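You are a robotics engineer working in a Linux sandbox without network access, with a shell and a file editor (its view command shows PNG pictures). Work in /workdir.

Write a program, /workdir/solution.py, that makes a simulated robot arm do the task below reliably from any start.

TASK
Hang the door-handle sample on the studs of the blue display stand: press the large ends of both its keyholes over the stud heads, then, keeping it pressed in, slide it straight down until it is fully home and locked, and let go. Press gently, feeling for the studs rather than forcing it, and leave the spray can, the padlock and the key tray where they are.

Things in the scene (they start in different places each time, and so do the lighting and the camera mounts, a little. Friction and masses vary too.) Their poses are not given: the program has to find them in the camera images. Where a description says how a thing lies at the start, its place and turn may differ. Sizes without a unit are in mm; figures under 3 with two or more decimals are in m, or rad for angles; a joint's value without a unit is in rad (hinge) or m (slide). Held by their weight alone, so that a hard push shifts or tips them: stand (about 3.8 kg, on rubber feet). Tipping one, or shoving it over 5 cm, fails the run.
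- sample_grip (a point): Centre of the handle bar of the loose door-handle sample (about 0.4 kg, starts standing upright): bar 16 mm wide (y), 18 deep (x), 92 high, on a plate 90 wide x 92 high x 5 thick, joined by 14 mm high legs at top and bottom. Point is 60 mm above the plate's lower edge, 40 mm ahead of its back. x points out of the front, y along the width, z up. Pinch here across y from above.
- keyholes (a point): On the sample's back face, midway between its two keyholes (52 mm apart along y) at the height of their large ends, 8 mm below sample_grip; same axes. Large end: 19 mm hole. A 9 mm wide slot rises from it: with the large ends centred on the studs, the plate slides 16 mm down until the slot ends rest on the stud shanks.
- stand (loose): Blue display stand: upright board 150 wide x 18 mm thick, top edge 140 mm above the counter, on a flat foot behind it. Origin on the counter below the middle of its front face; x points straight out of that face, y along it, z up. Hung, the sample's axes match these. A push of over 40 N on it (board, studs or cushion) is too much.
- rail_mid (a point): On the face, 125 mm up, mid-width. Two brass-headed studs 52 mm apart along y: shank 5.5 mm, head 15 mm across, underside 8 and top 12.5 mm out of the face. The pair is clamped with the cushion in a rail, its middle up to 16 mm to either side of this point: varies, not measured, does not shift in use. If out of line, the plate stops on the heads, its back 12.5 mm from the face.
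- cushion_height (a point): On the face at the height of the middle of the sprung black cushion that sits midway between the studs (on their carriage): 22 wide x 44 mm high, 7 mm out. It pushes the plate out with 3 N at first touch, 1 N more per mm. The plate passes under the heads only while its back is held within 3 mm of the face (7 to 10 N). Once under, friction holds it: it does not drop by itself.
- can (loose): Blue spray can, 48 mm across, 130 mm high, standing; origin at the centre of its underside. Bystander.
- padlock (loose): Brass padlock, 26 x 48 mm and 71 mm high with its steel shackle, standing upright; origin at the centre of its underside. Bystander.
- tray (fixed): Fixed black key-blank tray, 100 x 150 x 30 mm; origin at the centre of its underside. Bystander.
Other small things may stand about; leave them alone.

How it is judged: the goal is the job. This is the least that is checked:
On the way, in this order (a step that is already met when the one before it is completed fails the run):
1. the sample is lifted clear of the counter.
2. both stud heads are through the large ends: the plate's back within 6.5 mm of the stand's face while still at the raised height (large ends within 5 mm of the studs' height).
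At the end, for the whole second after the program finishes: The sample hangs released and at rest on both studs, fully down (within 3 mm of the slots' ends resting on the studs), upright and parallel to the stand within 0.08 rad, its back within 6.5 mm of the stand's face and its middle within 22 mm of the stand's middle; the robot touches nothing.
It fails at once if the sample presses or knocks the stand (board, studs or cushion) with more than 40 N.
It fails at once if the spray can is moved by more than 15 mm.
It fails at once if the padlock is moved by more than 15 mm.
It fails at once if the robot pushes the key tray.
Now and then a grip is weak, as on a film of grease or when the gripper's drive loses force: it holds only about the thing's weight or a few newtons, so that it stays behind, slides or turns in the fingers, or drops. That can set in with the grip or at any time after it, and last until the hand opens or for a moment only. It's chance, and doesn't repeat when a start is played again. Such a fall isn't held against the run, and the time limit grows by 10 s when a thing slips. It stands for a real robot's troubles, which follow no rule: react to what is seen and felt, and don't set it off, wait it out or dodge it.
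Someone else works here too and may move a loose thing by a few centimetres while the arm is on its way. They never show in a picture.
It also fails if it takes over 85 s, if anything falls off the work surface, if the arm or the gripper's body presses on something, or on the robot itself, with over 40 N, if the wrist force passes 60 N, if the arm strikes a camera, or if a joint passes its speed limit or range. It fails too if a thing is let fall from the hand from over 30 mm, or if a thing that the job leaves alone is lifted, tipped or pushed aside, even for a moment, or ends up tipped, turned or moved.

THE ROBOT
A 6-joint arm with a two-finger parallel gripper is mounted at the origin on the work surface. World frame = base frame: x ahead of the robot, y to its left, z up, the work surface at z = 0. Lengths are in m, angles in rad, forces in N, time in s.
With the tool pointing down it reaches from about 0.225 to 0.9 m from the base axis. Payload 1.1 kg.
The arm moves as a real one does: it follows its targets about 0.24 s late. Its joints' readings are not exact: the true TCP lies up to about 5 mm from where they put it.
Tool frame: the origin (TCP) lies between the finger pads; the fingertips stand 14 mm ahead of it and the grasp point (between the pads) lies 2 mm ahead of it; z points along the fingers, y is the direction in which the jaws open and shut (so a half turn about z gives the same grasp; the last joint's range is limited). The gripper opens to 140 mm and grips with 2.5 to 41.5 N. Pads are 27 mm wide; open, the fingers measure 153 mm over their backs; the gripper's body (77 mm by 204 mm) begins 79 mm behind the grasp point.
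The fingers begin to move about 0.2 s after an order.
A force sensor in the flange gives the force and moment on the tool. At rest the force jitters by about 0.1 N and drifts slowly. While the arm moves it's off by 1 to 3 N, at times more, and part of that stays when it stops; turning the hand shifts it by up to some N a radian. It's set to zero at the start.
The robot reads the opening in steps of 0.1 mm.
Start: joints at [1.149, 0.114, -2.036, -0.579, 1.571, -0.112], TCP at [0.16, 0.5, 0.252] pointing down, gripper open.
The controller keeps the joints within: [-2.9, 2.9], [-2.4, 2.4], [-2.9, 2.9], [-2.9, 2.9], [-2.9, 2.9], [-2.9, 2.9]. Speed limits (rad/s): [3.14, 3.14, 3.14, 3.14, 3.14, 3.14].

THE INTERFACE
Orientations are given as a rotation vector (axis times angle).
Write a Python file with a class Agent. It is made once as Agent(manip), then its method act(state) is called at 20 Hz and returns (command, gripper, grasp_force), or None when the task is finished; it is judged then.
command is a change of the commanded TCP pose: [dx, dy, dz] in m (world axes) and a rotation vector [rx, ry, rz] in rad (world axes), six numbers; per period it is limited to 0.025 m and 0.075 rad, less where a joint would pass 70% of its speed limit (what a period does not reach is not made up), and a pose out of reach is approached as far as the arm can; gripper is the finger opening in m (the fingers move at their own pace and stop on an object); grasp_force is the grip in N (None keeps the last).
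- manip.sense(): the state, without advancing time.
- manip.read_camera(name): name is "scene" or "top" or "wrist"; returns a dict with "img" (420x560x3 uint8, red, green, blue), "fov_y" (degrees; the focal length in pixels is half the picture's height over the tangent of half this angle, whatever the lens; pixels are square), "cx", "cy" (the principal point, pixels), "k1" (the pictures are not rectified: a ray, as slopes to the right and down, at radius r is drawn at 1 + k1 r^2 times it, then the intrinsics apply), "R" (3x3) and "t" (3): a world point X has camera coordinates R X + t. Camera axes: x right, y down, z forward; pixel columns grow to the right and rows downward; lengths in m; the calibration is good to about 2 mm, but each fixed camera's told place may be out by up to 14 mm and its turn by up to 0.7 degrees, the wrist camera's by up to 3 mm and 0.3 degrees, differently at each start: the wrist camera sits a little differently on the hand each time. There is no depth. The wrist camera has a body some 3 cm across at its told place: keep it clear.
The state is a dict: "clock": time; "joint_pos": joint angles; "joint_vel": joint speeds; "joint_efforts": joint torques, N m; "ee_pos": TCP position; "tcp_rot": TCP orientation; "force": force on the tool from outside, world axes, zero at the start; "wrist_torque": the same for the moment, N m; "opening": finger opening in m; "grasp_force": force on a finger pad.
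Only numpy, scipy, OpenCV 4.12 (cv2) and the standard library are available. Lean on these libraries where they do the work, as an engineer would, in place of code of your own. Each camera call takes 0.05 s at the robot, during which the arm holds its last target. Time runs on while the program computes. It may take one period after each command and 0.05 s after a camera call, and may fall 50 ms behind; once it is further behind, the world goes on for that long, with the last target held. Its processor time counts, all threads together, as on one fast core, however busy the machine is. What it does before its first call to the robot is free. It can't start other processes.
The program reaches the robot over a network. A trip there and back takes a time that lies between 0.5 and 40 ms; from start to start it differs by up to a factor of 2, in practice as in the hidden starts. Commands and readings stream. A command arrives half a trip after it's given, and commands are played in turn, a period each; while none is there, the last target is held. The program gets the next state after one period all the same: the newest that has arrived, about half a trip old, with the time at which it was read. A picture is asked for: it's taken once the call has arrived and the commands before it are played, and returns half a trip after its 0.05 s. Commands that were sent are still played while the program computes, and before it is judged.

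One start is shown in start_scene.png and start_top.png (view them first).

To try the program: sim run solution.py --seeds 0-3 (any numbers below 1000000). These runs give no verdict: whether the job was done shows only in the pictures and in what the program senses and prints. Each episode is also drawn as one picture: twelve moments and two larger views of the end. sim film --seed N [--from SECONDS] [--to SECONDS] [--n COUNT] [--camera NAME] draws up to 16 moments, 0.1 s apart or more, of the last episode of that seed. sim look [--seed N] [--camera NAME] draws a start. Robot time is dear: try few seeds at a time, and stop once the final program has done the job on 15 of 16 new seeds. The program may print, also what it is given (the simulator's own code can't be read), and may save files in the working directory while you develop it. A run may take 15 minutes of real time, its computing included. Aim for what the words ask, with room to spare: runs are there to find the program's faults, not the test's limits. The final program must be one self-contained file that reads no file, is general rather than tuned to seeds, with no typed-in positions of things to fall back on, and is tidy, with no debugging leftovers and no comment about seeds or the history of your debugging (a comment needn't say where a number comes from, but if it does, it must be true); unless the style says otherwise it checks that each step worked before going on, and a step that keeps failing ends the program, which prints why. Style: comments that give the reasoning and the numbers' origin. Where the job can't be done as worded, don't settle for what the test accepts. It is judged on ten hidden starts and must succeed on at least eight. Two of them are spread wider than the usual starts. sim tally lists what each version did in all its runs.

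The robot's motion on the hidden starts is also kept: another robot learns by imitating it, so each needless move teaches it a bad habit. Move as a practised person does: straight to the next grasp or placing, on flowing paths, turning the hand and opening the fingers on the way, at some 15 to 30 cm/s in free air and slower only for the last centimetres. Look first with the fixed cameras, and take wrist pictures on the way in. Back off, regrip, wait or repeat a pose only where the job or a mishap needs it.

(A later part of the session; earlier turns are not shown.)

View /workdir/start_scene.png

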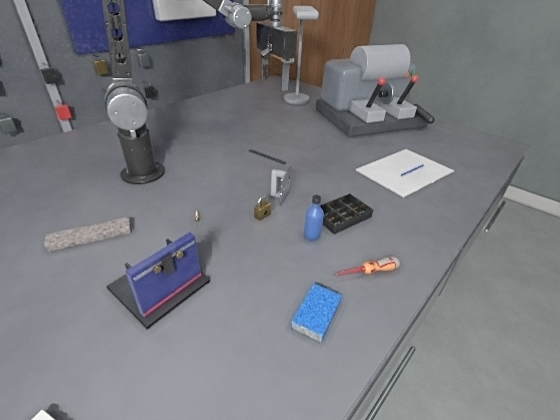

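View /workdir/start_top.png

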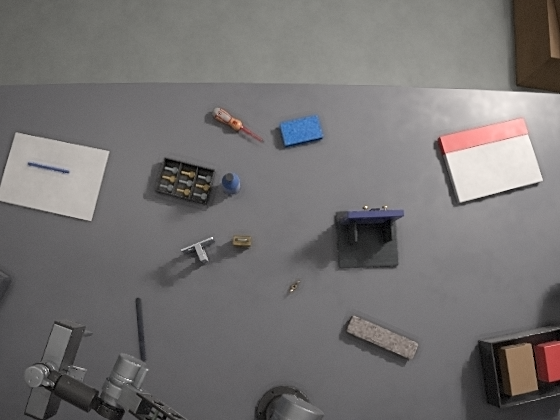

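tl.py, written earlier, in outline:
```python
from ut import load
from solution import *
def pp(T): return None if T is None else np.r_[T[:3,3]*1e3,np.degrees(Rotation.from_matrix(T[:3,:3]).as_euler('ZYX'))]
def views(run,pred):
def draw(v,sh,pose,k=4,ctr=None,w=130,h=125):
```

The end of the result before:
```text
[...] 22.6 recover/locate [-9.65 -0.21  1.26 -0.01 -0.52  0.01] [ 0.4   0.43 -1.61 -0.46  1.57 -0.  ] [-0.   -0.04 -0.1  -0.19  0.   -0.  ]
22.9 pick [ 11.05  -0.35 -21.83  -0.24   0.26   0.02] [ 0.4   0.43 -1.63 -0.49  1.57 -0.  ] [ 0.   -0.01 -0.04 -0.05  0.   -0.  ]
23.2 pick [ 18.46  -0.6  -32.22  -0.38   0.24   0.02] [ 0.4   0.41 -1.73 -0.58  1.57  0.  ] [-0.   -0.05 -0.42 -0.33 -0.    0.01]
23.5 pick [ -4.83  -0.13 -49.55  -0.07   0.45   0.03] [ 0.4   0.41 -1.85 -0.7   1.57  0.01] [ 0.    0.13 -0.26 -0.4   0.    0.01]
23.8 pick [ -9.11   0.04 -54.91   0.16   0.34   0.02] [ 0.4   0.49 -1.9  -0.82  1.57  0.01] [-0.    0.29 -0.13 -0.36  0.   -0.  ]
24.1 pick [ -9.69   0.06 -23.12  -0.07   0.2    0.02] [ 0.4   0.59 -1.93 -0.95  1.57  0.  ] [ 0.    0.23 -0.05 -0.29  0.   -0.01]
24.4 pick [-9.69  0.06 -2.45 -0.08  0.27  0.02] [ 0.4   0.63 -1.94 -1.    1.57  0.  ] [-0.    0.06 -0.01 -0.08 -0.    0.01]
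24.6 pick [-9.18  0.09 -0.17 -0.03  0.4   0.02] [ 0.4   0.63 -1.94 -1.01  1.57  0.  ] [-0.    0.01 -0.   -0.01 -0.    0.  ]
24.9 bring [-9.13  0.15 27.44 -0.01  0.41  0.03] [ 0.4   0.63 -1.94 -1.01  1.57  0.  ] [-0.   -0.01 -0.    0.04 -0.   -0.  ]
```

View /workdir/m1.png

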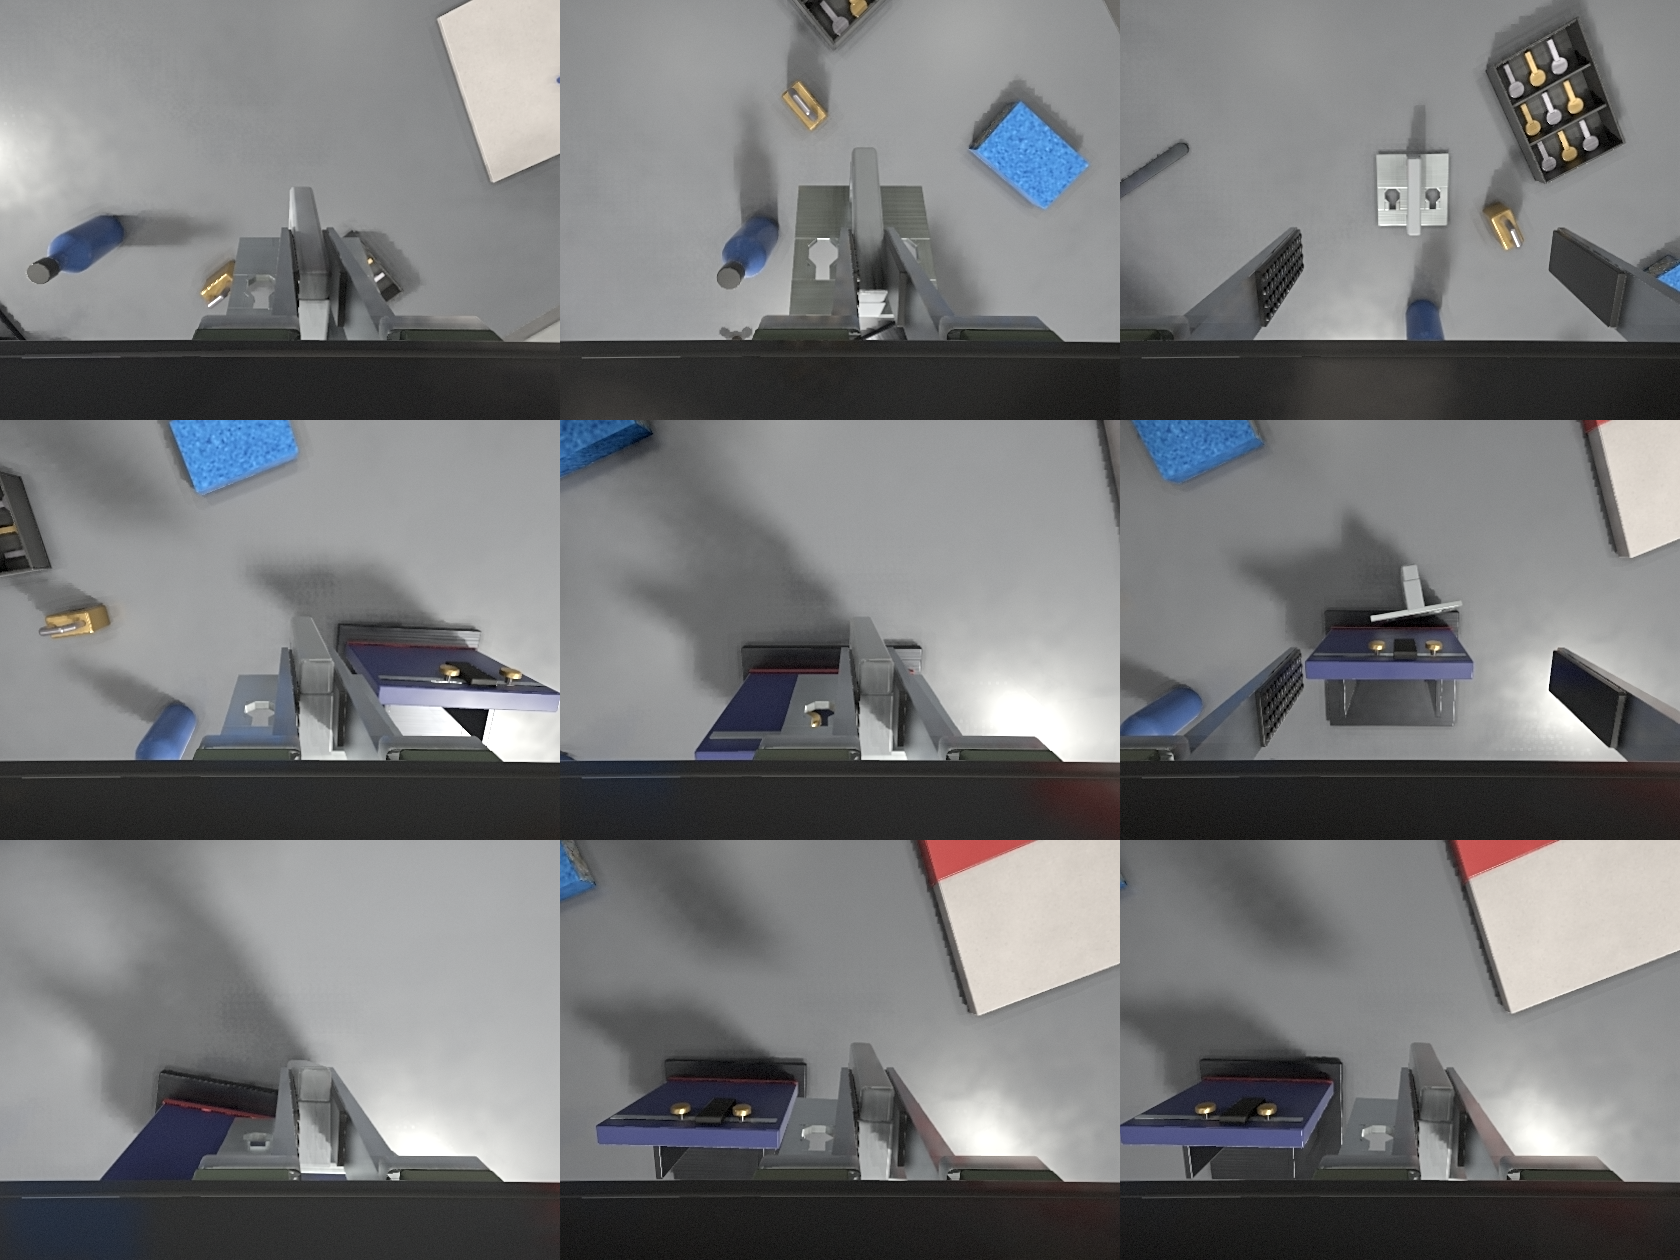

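```bash
cd /workdir; python3 -c "
from tl import *
L=load('run5_1')['log'][::3]; q=np.array([l['joint_pos'] for l in L]); P=np.array([l['ee_pos'] for l in L]); Z=np.array([Rotation.from_rotvec(l['tcp_rot']).as_matrix()[:,2] for l in L])
c,s=np.cos(q[:,0]),np.sin(q[:,0]); loc=lambda V:np.c_[c*V[:,0]+s*V[:,1],-s*V[:,0]+c*V[:,1],V[:,2]]
p,z=loc(P),loc(Z); a2=q[:,1]; a3=q[:,1]-q[:,2]; a4=a3-q[:,3]*-1
for sg in (1,-1):
  a4=a3+sg*q[:,3]; one=np.ones(len(q)); o=0*one
  A=np.vstack([np.c_[one,o,o,np.sin(a2),np.sin(a3),np.cos(a3),np.sin(a4),np.cos(a4),z[:,0]],np.c_[o,one,o,o,o,o,o,o,z[:,1]],np.c_[o,o,one,np.cos(a2),np.cos(a3),-np.sin(a3),np.cos(a4),-np.sin(a4),z[:,2]]])
  x,r,*_=np.linalg.lstsq(A,p.T.ravel(),rcond=None); print(x*1e3,np.abs(A@x-p.T.ravel()).max()*1e3)
"
```

```text
[ -0.    58.68 245.5  436.75 380.19   0.   153.83  -0.   219.01] 9.992007221626409e-13
[260.26  58.34 277.63 449.06 309.01 166.86 -44.61 -55.76 230.01] 90.79752250271112
```

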